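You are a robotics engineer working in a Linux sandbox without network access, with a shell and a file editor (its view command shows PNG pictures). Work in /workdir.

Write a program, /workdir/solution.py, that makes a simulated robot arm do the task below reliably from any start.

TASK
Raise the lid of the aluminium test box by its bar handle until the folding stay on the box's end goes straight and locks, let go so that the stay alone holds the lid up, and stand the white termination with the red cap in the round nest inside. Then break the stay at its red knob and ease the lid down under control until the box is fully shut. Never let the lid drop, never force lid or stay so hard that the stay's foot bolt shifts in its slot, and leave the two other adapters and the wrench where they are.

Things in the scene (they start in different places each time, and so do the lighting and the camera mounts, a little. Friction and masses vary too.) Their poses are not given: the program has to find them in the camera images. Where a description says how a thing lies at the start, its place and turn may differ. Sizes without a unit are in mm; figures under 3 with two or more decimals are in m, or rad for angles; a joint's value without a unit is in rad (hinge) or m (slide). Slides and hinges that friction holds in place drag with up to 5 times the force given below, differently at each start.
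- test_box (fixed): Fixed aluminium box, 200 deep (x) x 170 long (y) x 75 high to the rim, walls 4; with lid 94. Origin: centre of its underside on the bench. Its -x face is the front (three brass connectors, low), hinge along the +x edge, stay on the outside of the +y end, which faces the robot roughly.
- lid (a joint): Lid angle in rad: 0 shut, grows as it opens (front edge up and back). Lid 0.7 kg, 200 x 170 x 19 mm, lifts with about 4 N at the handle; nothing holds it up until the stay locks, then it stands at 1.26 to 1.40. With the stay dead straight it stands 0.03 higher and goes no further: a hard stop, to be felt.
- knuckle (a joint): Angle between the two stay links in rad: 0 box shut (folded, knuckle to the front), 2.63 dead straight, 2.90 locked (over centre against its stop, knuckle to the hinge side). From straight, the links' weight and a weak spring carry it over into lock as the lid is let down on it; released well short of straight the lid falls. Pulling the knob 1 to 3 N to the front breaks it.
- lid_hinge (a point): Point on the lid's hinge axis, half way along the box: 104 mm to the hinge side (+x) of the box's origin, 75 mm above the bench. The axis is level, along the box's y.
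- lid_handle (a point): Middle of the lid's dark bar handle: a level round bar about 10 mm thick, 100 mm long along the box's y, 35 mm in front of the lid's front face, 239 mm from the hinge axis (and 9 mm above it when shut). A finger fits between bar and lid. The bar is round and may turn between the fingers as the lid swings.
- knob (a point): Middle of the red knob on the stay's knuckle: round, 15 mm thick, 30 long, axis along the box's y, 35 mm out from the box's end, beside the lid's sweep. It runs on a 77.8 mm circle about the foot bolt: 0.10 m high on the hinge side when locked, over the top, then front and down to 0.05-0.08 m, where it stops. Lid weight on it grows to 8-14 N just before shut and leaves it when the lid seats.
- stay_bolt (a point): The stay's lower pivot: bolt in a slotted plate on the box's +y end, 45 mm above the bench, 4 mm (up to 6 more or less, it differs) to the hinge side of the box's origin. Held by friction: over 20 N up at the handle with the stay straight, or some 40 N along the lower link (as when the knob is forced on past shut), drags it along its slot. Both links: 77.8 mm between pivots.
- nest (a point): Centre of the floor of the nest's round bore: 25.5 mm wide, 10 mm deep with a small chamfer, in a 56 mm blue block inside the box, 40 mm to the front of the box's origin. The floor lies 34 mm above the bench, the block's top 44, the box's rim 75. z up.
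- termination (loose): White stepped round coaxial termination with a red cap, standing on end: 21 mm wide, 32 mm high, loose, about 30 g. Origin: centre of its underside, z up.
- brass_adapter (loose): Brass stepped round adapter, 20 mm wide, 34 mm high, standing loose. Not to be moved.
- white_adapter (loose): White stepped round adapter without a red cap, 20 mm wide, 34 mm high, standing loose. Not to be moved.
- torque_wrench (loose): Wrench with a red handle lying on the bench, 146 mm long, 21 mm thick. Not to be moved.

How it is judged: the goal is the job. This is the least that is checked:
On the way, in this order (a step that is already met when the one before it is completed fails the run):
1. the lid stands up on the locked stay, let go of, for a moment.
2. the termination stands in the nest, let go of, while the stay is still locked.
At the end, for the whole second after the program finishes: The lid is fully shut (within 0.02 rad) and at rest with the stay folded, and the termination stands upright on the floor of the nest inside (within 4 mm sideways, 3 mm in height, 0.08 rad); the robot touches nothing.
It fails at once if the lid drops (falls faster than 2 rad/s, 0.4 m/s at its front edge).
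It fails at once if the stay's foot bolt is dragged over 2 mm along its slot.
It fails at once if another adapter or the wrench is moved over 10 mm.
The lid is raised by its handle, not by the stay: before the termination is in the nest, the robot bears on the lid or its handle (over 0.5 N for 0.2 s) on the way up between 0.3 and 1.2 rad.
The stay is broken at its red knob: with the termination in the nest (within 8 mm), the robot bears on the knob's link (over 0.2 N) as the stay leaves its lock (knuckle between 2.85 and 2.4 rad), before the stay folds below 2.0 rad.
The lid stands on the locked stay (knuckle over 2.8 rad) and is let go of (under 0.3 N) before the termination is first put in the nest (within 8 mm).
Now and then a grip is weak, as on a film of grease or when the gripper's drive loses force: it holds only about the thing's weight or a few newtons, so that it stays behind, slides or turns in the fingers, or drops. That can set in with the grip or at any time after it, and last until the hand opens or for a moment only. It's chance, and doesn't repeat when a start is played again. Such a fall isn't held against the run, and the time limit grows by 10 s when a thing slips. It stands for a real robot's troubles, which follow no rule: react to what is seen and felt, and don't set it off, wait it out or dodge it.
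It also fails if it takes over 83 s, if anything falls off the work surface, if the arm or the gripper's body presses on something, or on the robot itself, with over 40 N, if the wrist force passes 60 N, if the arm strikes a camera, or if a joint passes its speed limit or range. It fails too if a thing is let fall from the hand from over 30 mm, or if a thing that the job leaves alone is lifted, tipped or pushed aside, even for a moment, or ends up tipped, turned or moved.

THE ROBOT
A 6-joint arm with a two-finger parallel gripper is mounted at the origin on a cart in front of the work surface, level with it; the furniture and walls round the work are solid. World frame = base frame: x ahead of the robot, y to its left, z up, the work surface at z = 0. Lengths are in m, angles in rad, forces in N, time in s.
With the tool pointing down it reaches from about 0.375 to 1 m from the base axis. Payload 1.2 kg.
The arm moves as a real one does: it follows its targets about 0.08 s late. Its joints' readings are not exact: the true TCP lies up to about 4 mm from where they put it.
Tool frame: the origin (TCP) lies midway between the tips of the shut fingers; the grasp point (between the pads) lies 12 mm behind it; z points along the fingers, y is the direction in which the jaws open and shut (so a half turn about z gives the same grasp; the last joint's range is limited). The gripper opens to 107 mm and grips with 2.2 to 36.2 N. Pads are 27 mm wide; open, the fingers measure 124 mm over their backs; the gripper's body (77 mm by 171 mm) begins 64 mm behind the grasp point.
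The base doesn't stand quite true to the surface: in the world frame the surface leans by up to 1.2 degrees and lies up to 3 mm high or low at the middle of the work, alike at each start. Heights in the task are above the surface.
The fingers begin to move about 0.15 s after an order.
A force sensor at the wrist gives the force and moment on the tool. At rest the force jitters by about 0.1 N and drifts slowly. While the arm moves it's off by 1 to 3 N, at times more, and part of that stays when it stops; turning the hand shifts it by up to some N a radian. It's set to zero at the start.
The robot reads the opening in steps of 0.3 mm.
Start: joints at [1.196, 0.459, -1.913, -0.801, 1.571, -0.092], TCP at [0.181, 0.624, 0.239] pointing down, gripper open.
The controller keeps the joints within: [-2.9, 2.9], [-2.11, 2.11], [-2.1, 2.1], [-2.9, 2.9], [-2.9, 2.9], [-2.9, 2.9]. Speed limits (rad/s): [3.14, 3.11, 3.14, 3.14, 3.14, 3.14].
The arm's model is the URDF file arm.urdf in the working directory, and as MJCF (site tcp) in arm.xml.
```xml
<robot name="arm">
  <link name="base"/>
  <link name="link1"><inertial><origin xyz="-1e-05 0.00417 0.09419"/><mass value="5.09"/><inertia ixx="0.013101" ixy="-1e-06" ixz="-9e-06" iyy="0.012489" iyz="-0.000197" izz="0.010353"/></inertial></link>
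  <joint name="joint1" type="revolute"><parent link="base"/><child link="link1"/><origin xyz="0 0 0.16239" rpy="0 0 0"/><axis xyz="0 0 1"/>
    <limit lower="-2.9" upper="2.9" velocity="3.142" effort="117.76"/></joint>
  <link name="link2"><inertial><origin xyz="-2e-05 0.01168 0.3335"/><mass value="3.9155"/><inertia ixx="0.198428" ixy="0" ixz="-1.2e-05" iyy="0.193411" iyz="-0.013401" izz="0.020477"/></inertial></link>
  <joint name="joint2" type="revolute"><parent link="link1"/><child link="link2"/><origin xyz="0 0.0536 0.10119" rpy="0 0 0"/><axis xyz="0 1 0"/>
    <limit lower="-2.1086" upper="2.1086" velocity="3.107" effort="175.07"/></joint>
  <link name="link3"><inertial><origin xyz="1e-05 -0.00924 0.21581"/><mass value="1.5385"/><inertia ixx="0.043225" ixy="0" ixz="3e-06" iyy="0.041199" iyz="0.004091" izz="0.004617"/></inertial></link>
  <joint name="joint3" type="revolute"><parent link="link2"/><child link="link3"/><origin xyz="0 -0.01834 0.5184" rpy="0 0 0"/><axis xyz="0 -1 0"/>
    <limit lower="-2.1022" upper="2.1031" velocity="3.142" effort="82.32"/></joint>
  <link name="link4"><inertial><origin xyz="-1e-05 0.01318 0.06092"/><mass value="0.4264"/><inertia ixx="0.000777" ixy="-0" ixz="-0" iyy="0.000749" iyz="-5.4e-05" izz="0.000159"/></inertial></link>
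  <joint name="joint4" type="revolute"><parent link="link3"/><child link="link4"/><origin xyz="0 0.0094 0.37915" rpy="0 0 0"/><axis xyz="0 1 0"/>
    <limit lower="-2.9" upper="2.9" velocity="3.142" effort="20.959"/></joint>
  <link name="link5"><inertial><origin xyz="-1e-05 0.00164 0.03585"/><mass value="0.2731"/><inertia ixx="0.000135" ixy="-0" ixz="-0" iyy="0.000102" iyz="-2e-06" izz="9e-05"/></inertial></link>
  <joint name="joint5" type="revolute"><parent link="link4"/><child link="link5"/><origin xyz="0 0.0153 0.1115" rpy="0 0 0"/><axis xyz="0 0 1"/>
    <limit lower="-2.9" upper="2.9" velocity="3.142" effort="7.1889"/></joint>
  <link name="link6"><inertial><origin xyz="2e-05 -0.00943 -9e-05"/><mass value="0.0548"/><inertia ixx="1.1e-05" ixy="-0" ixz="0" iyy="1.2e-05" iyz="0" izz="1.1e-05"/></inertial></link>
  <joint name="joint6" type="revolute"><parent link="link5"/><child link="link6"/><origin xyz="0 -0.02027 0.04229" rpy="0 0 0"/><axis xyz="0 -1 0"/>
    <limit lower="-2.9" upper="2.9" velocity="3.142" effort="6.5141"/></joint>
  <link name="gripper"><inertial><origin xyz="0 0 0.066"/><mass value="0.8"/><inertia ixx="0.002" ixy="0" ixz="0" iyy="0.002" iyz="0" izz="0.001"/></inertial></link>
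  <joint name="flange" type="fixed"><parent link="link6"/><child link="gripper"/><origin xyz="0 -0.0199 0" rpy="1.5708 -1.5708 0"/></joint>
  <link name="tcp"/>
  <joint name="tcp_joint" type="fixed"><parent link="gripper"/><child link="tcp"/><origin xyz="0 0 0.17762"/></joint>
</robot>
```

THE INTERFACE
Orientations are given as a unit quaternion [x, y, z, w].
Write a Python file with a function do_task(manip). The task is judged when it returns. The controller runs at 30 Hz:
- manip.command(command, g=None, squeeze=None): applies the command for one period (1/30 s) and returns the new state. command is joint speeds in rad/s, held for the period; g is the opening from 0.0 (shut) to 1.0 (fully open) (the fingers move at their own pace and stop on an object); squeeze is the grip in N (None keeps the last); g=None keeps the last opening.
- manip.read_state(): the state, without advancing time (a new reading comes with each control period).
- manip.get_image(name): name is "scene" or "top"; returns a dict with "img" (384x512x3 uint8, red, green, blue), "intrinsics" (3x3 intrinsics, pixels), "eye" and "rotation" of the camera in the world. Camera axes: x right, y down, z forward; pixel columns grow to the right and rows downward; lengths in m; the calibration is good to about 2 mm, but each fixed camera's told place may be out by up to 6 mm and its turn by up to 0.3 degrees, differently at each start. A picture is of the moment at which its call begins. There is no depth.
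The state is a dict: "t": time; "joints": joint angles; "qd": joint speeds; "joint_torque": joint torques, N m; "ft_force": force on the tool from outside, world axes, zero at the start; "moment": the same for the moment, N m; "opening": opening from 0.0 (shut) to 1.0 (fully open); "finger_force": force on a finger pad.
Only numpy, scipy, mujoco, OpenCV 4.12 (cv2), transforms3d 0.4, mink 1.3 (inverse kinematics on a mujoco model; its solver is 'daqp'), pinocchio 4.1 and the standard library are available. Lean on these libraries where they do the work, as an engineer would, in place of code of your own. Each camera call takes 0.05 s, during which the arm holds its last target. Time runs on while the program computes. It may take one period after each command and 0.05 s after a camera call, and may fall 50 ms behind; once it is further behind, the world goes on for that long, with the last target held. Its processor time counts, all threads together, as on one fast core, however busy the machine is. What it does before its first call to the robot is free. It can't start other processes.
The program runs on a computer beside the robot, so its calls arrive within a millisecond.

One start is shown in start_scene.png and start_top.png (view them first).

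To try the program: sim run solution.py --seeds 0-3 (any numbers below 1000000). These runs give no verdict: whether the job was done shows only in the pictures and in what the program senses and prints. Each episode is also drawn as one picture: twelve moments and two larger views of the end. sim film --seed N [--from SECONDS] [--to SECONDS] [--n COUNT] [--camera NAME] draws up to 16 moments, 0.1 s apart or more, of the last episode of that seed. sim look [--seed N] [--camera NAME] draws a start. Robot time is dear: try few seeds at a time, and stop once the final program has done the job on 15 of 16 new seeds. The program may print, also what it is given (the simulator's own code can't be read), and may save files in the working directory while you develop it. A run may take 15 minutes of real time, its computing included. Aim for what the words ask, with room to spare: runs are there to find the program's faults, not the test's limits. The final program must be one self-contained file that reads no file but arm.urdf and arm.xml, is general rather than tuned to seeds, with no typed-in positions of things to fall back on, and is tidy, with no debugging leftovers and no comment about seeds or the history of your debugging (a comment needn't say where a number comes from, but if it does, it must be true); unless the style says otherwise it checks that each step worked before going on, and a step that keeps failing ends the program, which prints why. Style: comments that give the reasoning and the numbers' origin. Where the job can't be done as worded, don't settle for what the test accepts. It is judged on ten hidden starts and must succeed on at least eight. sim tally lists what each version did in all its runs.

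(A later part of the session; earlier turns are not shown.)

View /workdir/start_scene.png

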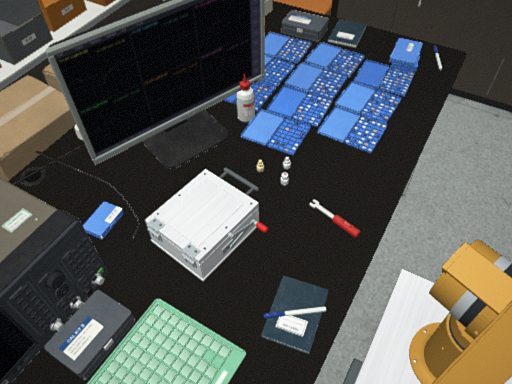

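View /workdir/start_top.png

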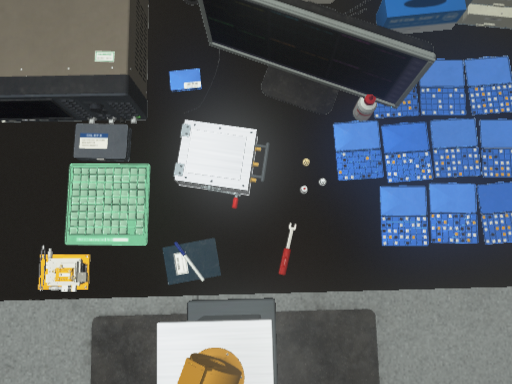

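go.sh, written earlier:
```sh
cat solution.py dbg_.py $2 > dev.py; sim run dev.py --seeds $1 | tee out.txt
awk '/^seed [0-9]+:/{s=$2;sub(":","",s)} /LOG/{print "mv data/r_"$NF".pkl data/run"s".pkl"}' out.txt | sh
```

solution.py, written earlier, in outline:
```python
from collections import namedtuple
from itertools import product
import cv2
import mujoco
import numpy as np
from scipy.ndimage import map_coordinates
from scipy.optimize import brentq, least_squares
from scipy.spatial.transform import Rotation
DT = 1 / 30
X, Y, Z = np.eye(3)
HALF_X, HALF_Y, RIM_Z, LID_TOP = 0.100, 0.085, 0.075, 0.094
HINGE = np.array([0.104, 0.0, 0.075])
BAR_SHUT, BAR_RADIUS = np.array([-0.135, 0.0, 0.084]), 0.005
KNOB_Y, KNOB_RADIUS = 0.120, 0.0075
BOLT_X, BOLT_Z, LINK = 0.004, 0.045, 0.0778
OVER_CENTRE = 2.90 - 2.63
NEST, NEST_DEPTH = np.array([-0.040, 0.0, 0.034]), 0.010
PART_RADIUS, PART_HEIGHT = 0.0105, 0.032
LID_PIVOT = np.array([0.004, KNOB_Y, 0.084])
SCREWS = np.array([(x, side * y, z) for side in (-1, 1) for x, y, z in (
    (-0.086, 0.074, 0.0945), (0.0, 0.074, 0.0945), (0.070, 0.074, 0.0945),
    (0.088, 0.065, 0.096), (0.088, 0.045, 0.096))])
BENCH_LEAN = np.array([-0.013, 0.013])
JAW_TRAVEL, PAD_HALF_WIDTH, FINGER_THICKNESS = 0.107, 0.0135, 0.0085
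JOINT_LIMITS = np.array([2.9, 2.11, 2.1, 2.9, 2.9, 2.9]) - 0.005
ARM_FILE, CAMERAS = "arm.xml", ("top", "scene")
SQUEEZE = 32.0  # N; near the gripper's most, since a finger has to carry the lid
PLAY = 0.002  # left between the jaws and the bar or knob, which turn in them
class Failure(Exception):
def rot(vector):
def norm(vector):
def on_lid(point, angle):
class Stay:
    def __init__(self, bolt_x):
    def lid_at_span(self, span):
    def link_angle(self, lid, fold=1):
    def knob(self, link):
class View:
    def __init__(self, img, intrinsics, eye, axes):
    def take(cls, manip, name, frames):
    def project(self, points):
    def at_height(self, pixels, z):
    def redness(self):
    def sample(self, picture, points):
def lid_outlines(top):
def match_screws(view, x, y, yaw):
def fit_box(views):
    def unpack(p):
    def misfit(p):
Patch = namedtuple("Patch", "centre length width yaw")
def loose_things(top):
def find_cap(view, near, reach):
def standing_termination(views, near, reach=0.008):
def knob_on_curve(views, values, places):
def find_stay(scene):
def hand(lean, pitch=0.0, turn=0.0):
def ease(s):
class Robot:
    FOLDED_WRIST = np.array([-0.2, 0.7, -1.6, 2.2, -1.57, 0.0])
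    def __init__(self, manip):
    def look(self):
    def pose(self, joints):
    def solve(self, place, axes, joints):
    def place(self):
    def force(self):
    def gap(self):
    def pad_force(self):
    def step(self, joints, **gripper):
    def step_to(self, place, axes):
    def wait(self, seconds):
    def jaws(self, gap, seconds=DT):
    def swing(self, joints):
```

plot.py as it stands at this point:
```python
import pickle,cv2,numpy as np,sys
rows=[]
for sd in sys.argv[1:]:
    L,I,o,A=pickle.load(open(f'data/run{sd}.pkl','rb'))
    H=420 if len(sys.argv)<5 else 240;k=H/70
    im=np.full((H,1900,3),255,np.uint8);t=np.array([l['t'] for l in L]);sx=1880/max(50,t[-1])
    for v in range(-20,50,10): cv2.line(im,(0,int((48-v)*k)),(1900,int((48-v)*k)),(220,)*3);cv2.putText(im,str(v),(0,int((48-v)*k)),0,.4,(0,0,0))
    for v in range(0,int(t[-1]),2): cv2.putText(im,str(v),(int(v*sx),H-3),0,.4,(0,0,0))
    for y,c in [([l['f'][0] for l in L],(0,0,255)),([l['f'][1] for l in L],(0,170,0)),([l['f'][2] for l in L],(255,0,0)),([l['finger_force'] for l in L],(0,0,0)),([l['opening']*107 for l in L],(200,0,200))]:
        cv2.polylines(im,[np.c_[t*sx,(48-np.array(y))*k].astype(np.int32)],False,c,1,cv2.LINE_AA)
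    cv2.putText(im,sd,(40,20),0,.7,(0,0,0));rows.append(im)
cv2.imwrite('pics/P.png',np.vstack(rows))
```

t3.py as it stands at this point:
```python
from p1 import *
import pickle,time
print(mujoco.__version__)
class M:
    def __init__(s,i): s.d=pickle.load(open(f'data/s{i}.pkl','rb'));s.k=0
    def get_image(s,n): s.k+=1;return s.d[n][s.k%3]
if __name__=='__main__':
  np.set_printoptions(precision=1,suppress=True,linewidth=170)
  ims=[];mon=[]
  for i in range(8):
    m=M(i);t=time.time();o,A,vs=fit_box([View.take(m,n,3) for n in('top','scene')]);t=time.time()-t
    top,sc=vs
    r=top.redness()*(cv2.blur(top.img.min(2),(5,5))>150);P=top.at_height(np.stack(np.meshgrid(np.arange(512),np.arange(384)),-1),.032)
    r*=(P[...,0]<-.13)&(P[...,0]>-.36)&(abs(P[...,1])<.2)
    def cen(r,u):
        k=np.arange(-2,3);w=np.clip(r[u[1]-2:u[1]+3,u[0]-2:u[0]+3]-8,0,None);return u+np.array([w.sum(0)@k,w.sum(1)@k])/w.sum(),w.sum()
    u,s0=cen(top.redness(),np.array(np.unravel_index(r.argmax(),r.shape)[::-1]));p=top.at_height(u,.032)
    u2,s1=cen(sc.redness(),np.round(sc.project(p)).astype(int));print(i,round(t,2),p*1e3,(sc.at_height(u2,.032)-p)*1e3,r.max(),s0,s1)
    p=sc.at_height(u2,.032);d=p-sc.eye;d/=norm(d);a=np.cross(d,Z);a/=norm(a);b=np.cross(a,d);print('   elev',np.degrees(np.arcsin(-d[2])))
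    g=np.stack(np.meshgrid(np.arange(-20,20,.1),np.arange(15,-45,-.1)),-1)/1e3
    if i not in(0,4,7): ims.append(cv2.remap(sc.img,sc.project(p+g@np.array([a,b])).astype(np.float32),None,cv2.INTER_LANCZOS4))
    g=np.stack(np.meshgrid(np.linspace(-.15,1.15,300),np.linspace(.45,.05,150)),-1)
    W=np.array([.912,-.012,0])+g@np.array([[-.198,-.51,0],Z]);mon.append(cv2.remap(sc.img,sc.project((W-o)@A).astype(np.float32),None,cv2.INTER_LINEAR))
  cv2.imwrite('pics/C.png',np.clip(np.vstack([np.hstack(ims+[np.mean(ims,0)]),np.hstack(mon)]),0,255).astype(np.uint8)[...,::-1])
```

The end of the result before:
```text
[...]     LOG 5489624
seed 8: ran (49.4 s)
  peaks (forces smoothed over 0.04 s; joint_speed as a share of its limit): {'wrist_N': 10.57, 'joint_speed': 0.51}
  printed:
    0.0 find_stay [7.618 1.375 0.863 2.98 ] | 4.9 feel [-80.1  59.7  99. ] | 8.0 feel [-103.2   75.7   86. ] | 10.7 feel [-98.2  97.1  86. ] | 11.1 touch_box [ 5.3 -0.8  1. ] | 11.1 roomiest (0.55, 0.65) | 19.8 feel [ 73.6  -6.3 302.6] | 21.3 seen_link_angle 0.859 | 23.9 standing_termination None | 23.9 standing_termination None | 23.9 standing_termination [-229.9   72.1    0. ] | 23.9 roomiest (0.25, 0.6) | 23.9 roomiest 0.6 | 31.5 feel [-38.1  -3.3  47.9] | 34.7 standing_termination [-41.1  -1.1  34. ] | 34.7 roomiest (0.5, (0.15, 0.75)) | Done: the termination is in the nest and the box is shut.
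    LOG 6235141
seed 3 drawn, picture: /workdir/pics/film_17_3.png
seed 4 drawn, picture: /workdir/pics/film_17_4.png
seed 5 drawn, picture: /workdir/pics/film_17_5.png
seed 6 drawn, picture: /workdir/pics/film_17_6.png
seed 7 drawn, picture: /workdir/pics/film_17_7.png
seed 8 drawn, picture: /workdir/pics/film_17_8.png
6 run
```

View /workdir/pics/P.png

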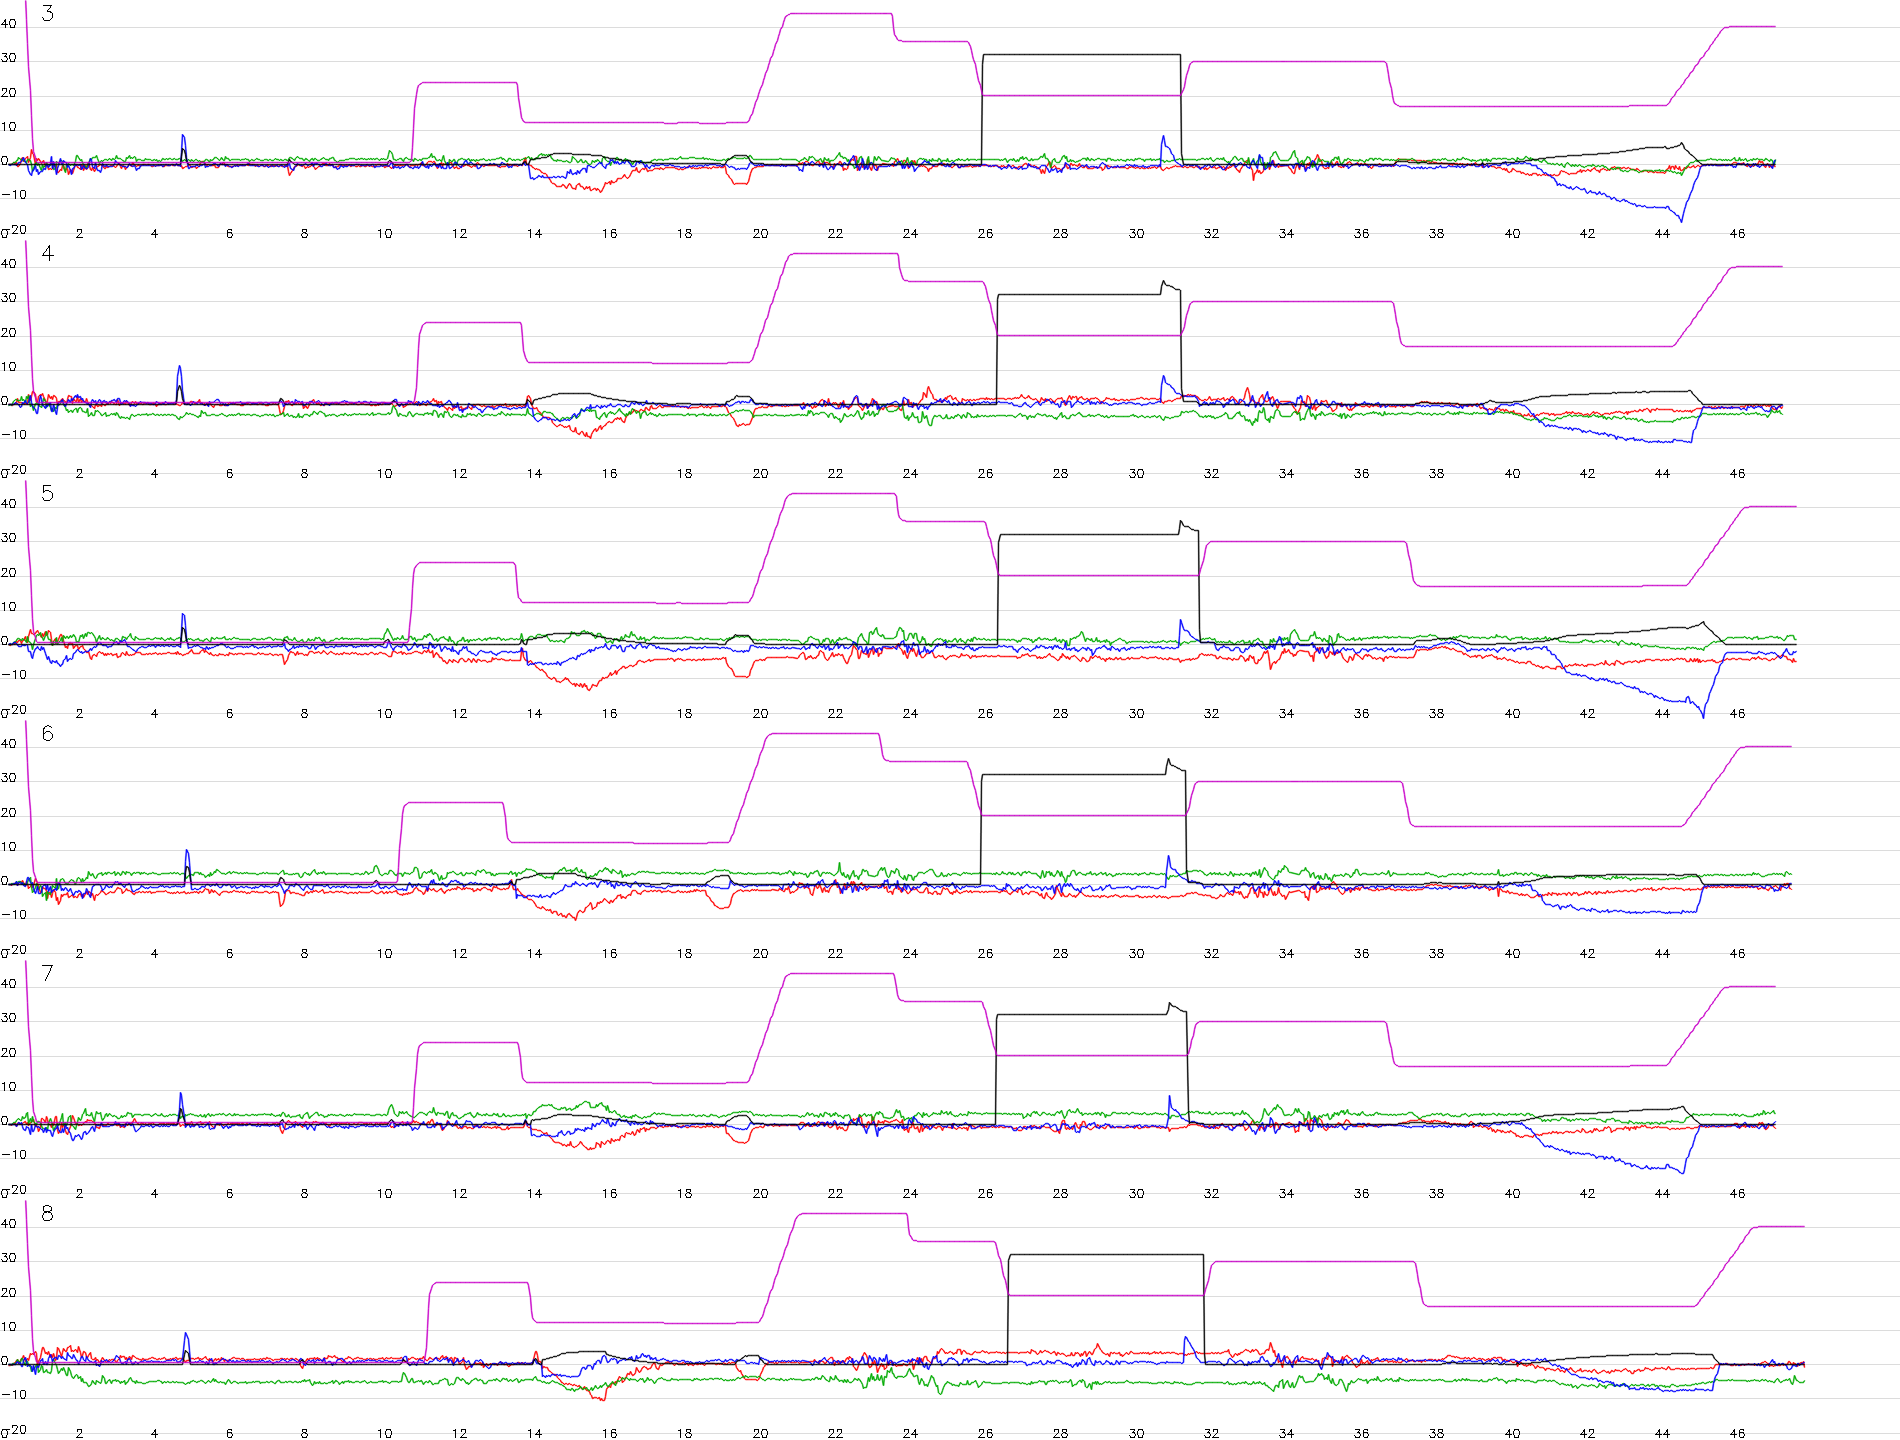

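```bash
cd /workdir; cat > x_weak.py <<'E'
SQUEEZE=2.2
E
bash go.sh 9 x_weak.py; bash go.sh 10-15; python plot.py 9 10 11 12 13 14 15
```

View /workdir/pics/P.png

```text
seed 9: ran (46.57 s)
  peaks (forces smoothed over 0.04 s; joint_speed as a share of its limit): {'wrist_N': 26.56, 'joint_speed': 0.51}
  printed:
    0.0 find_stay [5.99  1.361 0.861 2.939] | 4.9 feel [-80.2  59.7 100.1] | 7.4 feel [-110.4   75.7   86. ] | 10.1 feel [-98.2  97.   86. ] | 10.5 touch_box [-1.9 -0.9  2.1] | 10.5 roomiest (0.25, 0.8) | 19.2 feel [ 70.6  -3.1 300.7] | 20.7 seen_link_angle 0.87 | 23.2 standing_termination None | 23.2 standing_termination [-177.    29.4    0. ] | 23.2 roomiest (0.25, 0.6) | 23.2 roomiest 0.6 | 30.4 feel [-38.1  -3.3  47.7] | 33.5 standing_termination [-40.9  -1.   34. ] | 33.5 roomiest (0.42, (0.42, 0.75)) | Stopped: the lid's weight is still on the knob.
    LOG 5256758
seed 9 drawn, picture: /workdir/pics/film_18_9.png
1 run
seed 10: ran (48.63 s)
  peaks (forces smoothed over 0.04 s; joint_speed as a share of its limit): {'wrist_N': 11.65, 'joint_speed': 0.51}
  printed:
    0.0 find_stay [3.374 1.339 0.857 2.872] | 4.8 feel [-80.1  59.7 100.9] | 7.3 feel [-109.9   75.7   86. ] | 10.1 feel [-98.2  95.4  86. ] | 10.5 touch_box [-1.4 -2.5  2.9] | 10.5 roomiest (0.25, 0.8) | 19.3 feel [ 65.8  -3.1 299.9] | 20.8 seen_link_angle 0.856 | 23.3 standing_termination None | 23.3 standing_termination [-148.3   34.4    0. ] | 23.3 roomiest (0.25, 1.55) | 23.3 roomiest 1.55 | 30.6 feel [-36.4  -0.3  52.8] | 33.6 standing_termination [-40.8  -0.6  34. ] | 33.6 roomiest (0.5, (0.3, 0.75)) | Done: the termination is in the nest and the box is shut.
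    LOG 5432020
seed 11: ran (49.85 s, 0.05 s of it while the program computed)
  peaks (forces smoothed over 0.04 s; joint_speed as a share of its limit): {'wrist_N': 15.36, 'joint_speed': 0.51}
  printed:
    0.0 find_stay [-0.789  1.305  0.85   2.764] | 4.8 feel [-80.   59.6  99.3] | 7.7 feel [-105.4   75.6   86.1] | 10.8 feel [-98.   92.5  86. ] | 11.2 touch_box [ 3.1 -5.4  1.3] | 11.2 roomiest (0.25, 0.8) | 19.8 feel [ 56.4  -3.1 298.1] | 21.3 seen_link_angle 0.822 | 23.9 standing_termination [-267.4  127.2   -0. ] | 23.9 roomiest (0.25, 0.6) | 23.9 roomiest 0.6 | 31.7 feel [-38.   -3.3  47.9] | 35.0 standing_termination [-40.1  -1.3  34. ] | 35.0 roomiest (0.5, (0.3, 0.6)) | Done: the termination is in the nest and the box is shut.
    LOG 5717600
seed 12: ran (49.8 s)
  peaks (forces smoothed over 0.04 s; joint_speed as a share of its limit): {'wrist_N': 13.13, 'joint_speed': 0.51}
  printed:
    0.0 find_stay [1.088 1.32  0.853 2.813] | 4.8 feel [-80.   59.6  99.3] | 7.6 feel [-107.8   75.7   86. ] | 10.4 feel [-98.1  94.9  86. ] | 10.8 touch_box [ 0.7 -3.   1.3] | 10.8 roomiest (0.25, 0.8) | 19.6 feel [ 61.5  -3.1 299.2] | 21.1 seen_link_angle 0.84 | 23.7 standing_termination None | 23.7 standing_termination None | 23.7 standing_termination [-296.3  -30.5    0. ] | 23.7 roomiest (0.25, 0.0) | 23.7 roomiest 0.6 | 31.7 feel [-38.   -3.3  47.7] | 35.0 standing_termination [-40.6  -1.5  34. ] | 35.0 roomiest (0.6, (0.15, 0.75)) | Done: the termination is in the nest and the box is shut.
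    LOG 6149401
seed 13: ran (48.66 s, 0.06 s of it while the program computed)
  peaks (forces smoothed over 0.04 s; joint_speed as a share of its limit): {'wrist_N': 18.24, 'joint_speed': 0.51}
  printed:
    0.0 find_stay [-2.097  1.295  0.848  2.73 ] | 4.9 feel [-80.   59.7  98.5] | 7.5 feel [-109.5   75.6   86. ] | 10.0 feel [-98.   98.7  86. ] | 10.4 touch_box [-1.   0.8  0.5] | 10.4 roomiest (0.25, 0.8) | 19.2 feel [ 55.4  -3.1 297.9] | 20.7 seen_link_angle 0.841 | 23.3 standing_termination [-196.7   48.7    0. ] | 23.3 roomiest (0.25, 0.6) | 23.3 roomiest 0.6 | 30.6 feel [-38.   -3.3  48. ] | 33.9 standing_termination [-40.9  -1.   34. ] | 33.9 roomiest (0.42, (0.42, 0.75)) | Done: the termination is in the nest and the box is shut.
    LOG 5588493
seed 14: ran (48.7 s)
  peaks (forces smoothed over 0.04 s; joint_speed as a share of its limit): {'wrist_N': 9.79, 'joint_speed': 0.51}
  printed:
    0.0 find_stay [4.882 1.352 0.859 2.911] | 4.9 feel [-80.1  59.6  99.3] | 7.2 feel [-112.6   75.6   86. ] | 10.0 feel [-98.2  96.2  86. ] | 10.4 touch_box [-4.1 -1.7  1.3] | 10.4 roomiest (0.4, 0.8) | 19.1 feel [ 68.3  -4.8 300.9] | 20.6 seen_link_angle 0.863 | 23.2 standing_termination None | 23.2 standing_termination None | 23.2 standing_termination [-257.1  -28.3    0. ] | 23.2 roomiest (0.4, 0.0) | 23.2 roomiest 0.6 | 30.8 feel [-37.5  -4.1  49.3] | 34.0 standing_termination [-40.8  -0.5  34. ] | 34.0 roomiest (0.5, (0.15, 0.6)) | Done: the termination is in the nest and the box is shut.
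    LOG 5678609
seed 15: ran (48.87 s)
  peaks (forces smoothed over 0.04 s; joint_speed as a share of its limit): {'wrist_N': 10.83, 'joint_speed': 0.51}
  printed:
    0.0 find_stay [4.217 1.346 0.858 2.894] | 4.8 feel [-80.   59.7  99.7] | 7.6 feel [-107.1   75.6   86. ] | 10.4 feel [-98.1  95.6  86. ] | 10.8 touch_box [ 1.4 -2.3  1.7] | 10.8 roomiest (0.25, 0.8) | 19.5 feel [ 66.7  -3.1 300.4] | 21.0 seen_link_angle 0.776 | 23.5 standing_termination None | 23.5 standing_termination [-255.8   24.4    0. ] | 23.5 roomiest (0.25, 0.6) | 23.5 roomiest 0.6 | 31.1 feel [-38.   -3.3  47.9] | 34.3 standing_termination [-40.4  -0.9  34. ] | 34.3 roomiest (0.42, (0.42, 0.75)) | Done: the termination is in the nest and the box is shut.
    LOG 5525071
seed 10 drawn, picture: /workdir/pics/film_24_10.png
seed 11 drawn, picture: /workdir/pics/film_24_11.png
seed 12 drawn, picture: /workdir/pics/film_24_12.png
seed 13 drawn, picture: /workdir/pics/film_24_13.png
seed 14 drawn, picture: /workdir/pics/film_24_14.png
seed 15 drawn, picture: /workdir/pics/film_24_15.png
6 run
```

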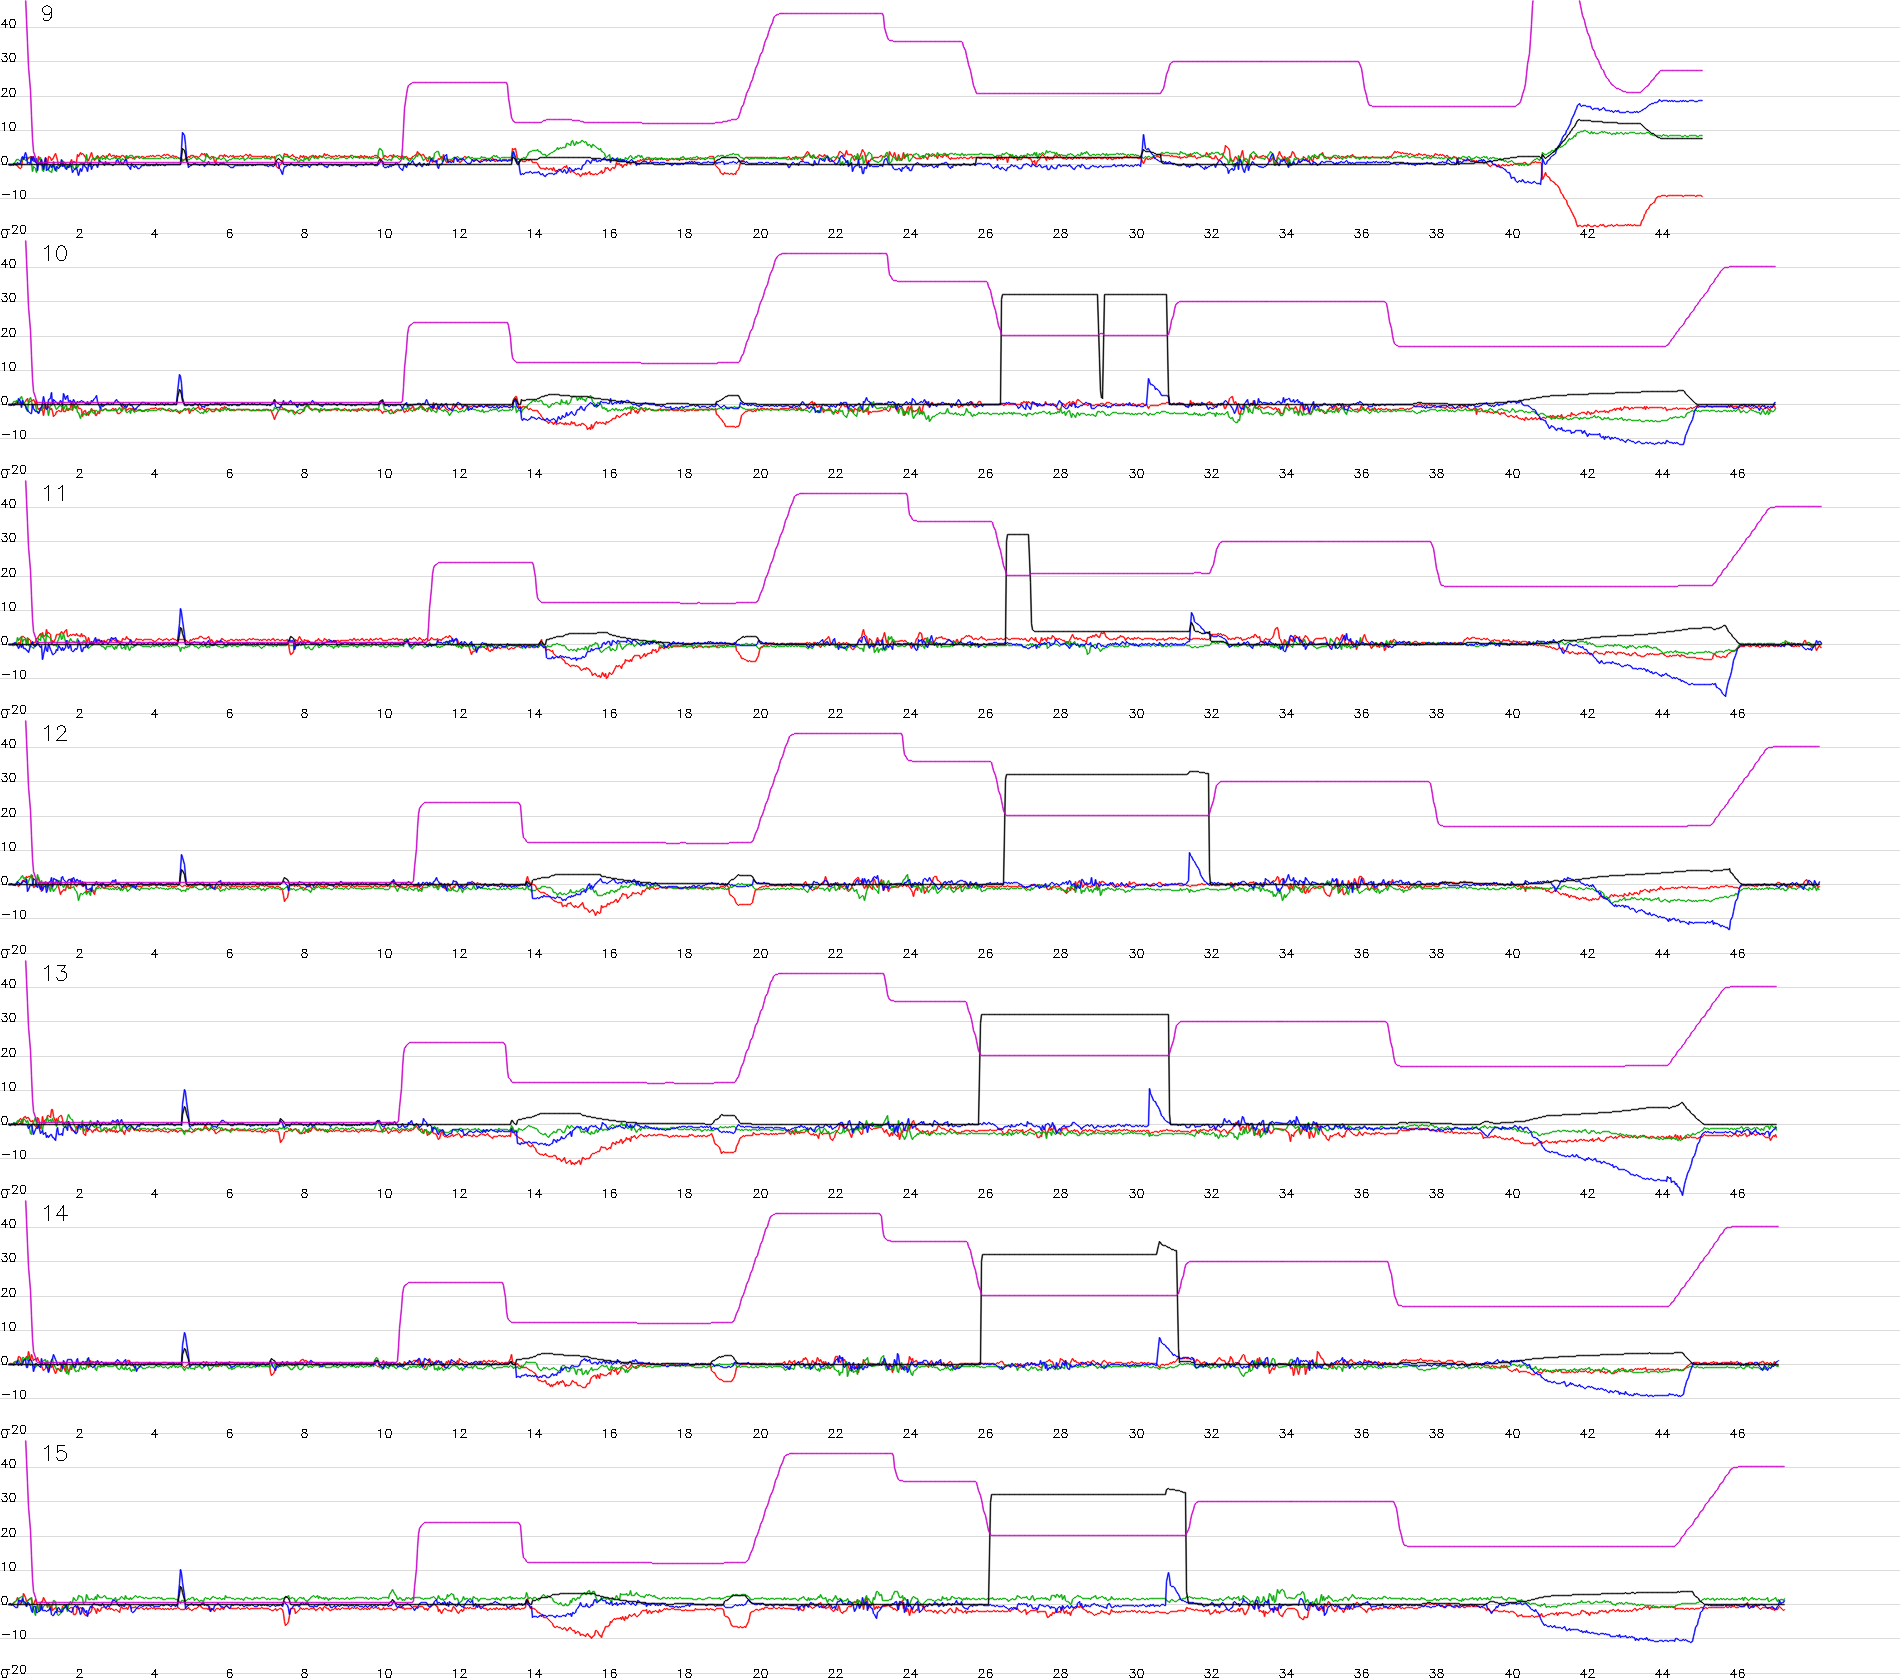

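```bash
cd /workdir; cp solution.py v1.py; cat > t5.py <<'E'
import pickle
from solution import *
ims=[]
for sd in (10,12,14):
    L,I,o,A=pickle.load(open(f'data/run{sd}.pkl','rb'))
    a,b=View(**I[2][1][0]),View(**I[3][1][0]);d=np.abs(a.img-b.img).max(2)
    print(np.percentile(d[100:250,150:330],[50,90,99]))
    v=View(**I[2][1][1]);g=np.stack(np.meshgrid(np.arange(-.1,.02,.0003),np.arange(.08,-.01,-.0003)),-1)
    im=cv2.remap(v.img,v.project(g@np.array([X,Z])+.028*Y).astype(np.float32),None,cv2.INTER_CUBIC)
    for z in range(0,50,10): cv2.line(im,(0,int((80-z)/.3)),(120,int((80-z)/.3)),(255,0,0))
    ims.append(np.vstack([im,np.repeat(np.clip(d*8,0,255)[:,56:456,None],3,2)]))
cv2.imwrite('pics/C.png',np.clip(np.hstack(ims),0,255).astype(np.uint8)[...,::-1])
L=pickle.load(open('data/run10.pkl','rb'))[0]
print([(round(l['t'],2),round(l['finger_force'],2),round(l['opening']*107,1)) for l in L if 28.9<l['t']<29.3])
E
python t5.py
```

View /workdir/pics/C.png

```text
[1. 2. 3.]
Traceback (most recent call last):
  File "/workdir/t5.py", line 11, in <module>
    ims.append(np.vstack([im,np.repeat(np.clip(d*8,0,255)[:,56:456,None],3,2)]))
               ~~~~~~~~~^^^^^^^^^^^^^^^^^^^^^^^^^^^^^^^^^^^^^^^^^^^^^^^^^^^^^^^
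ValueError: all the input array dimensions except for the concatenation axis must match exactly, but along dimension 1, the array at index 0 has size 401 and the array at index 1 has size 400
```

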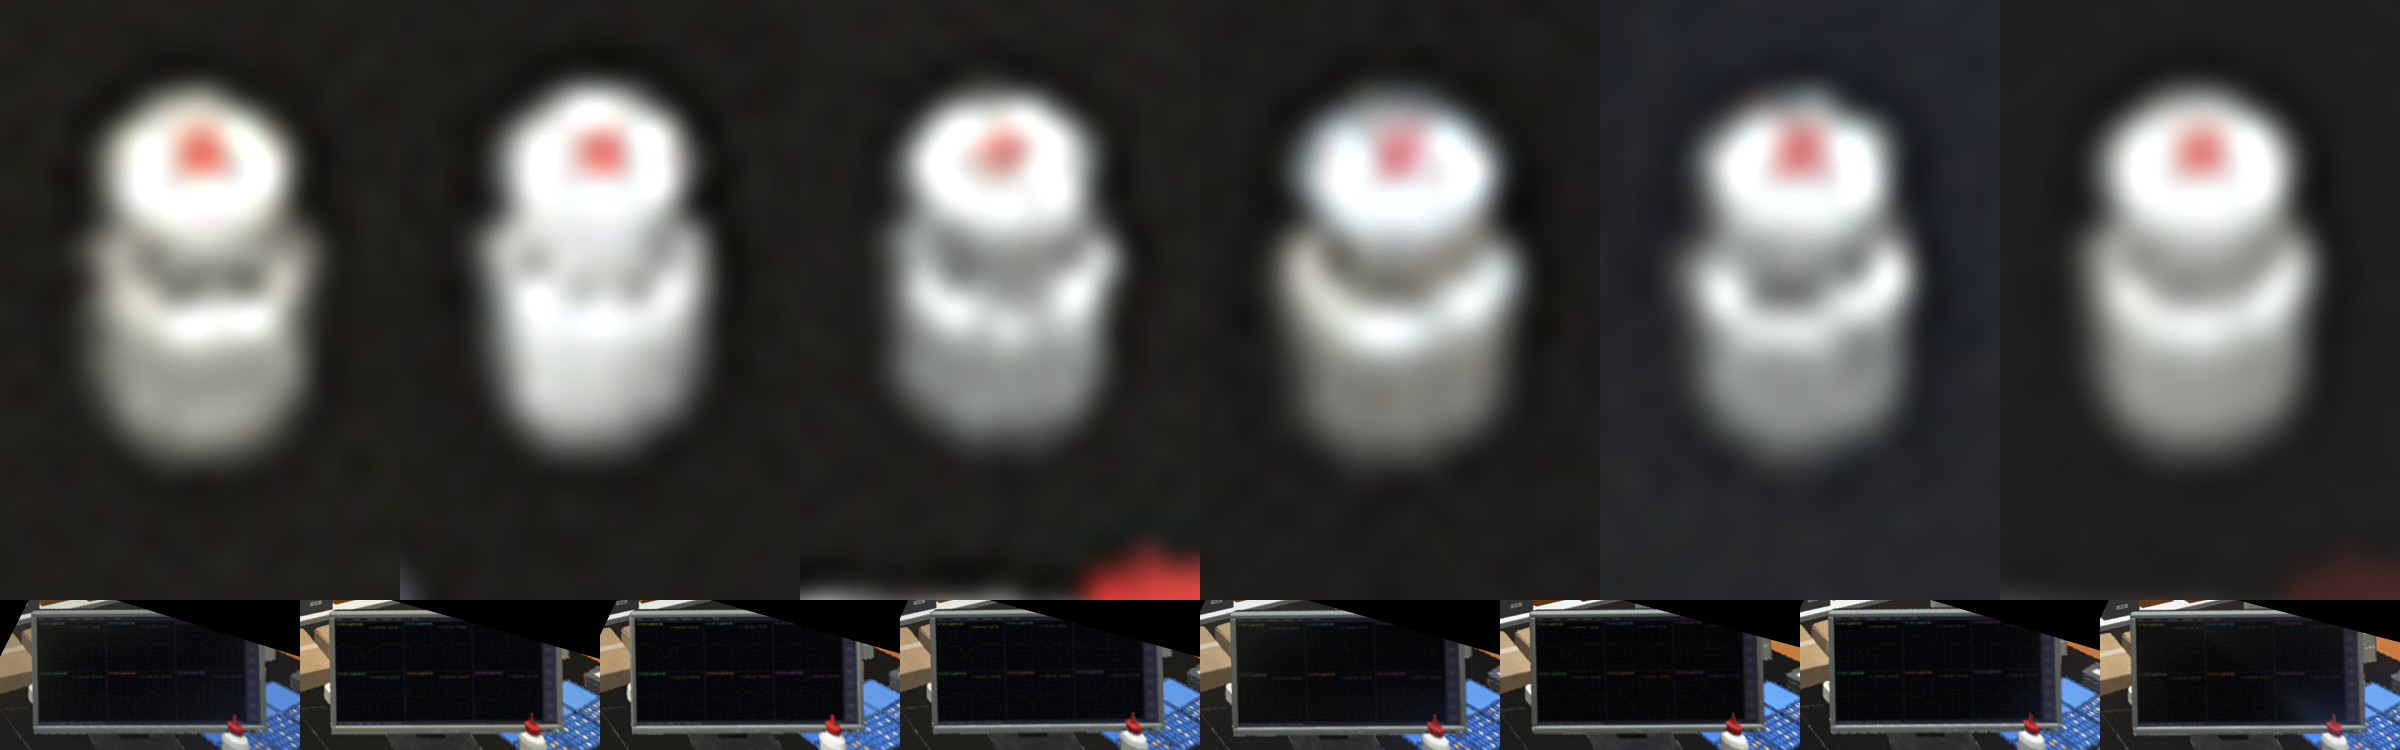

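```bash
cd /workdir; sed -i 's/vstack(\[im,/vstack([im[:,:400],/' t5.py; python t5.py
```

View /workdir/pics/C.png

```text
[1. 2. 3.]
[1. 2. 4.]
[1. 2. 3.]
[(28.93, 32.0, 20.1), (28.97, 32.0, 20.1), (29.0, 32.0, 20.1), (29.03, 32.0, 20.1), (29.07, 32.0, 20.1), (29.1, 32.0, 20.1), (29.13, 32.0, 20.1), (29.17, 32.0, 20.1), (29.2, 32.0, 20.1), (29.23, 13.46, 20.3), (29.27, 4.23, 20.6)]
```

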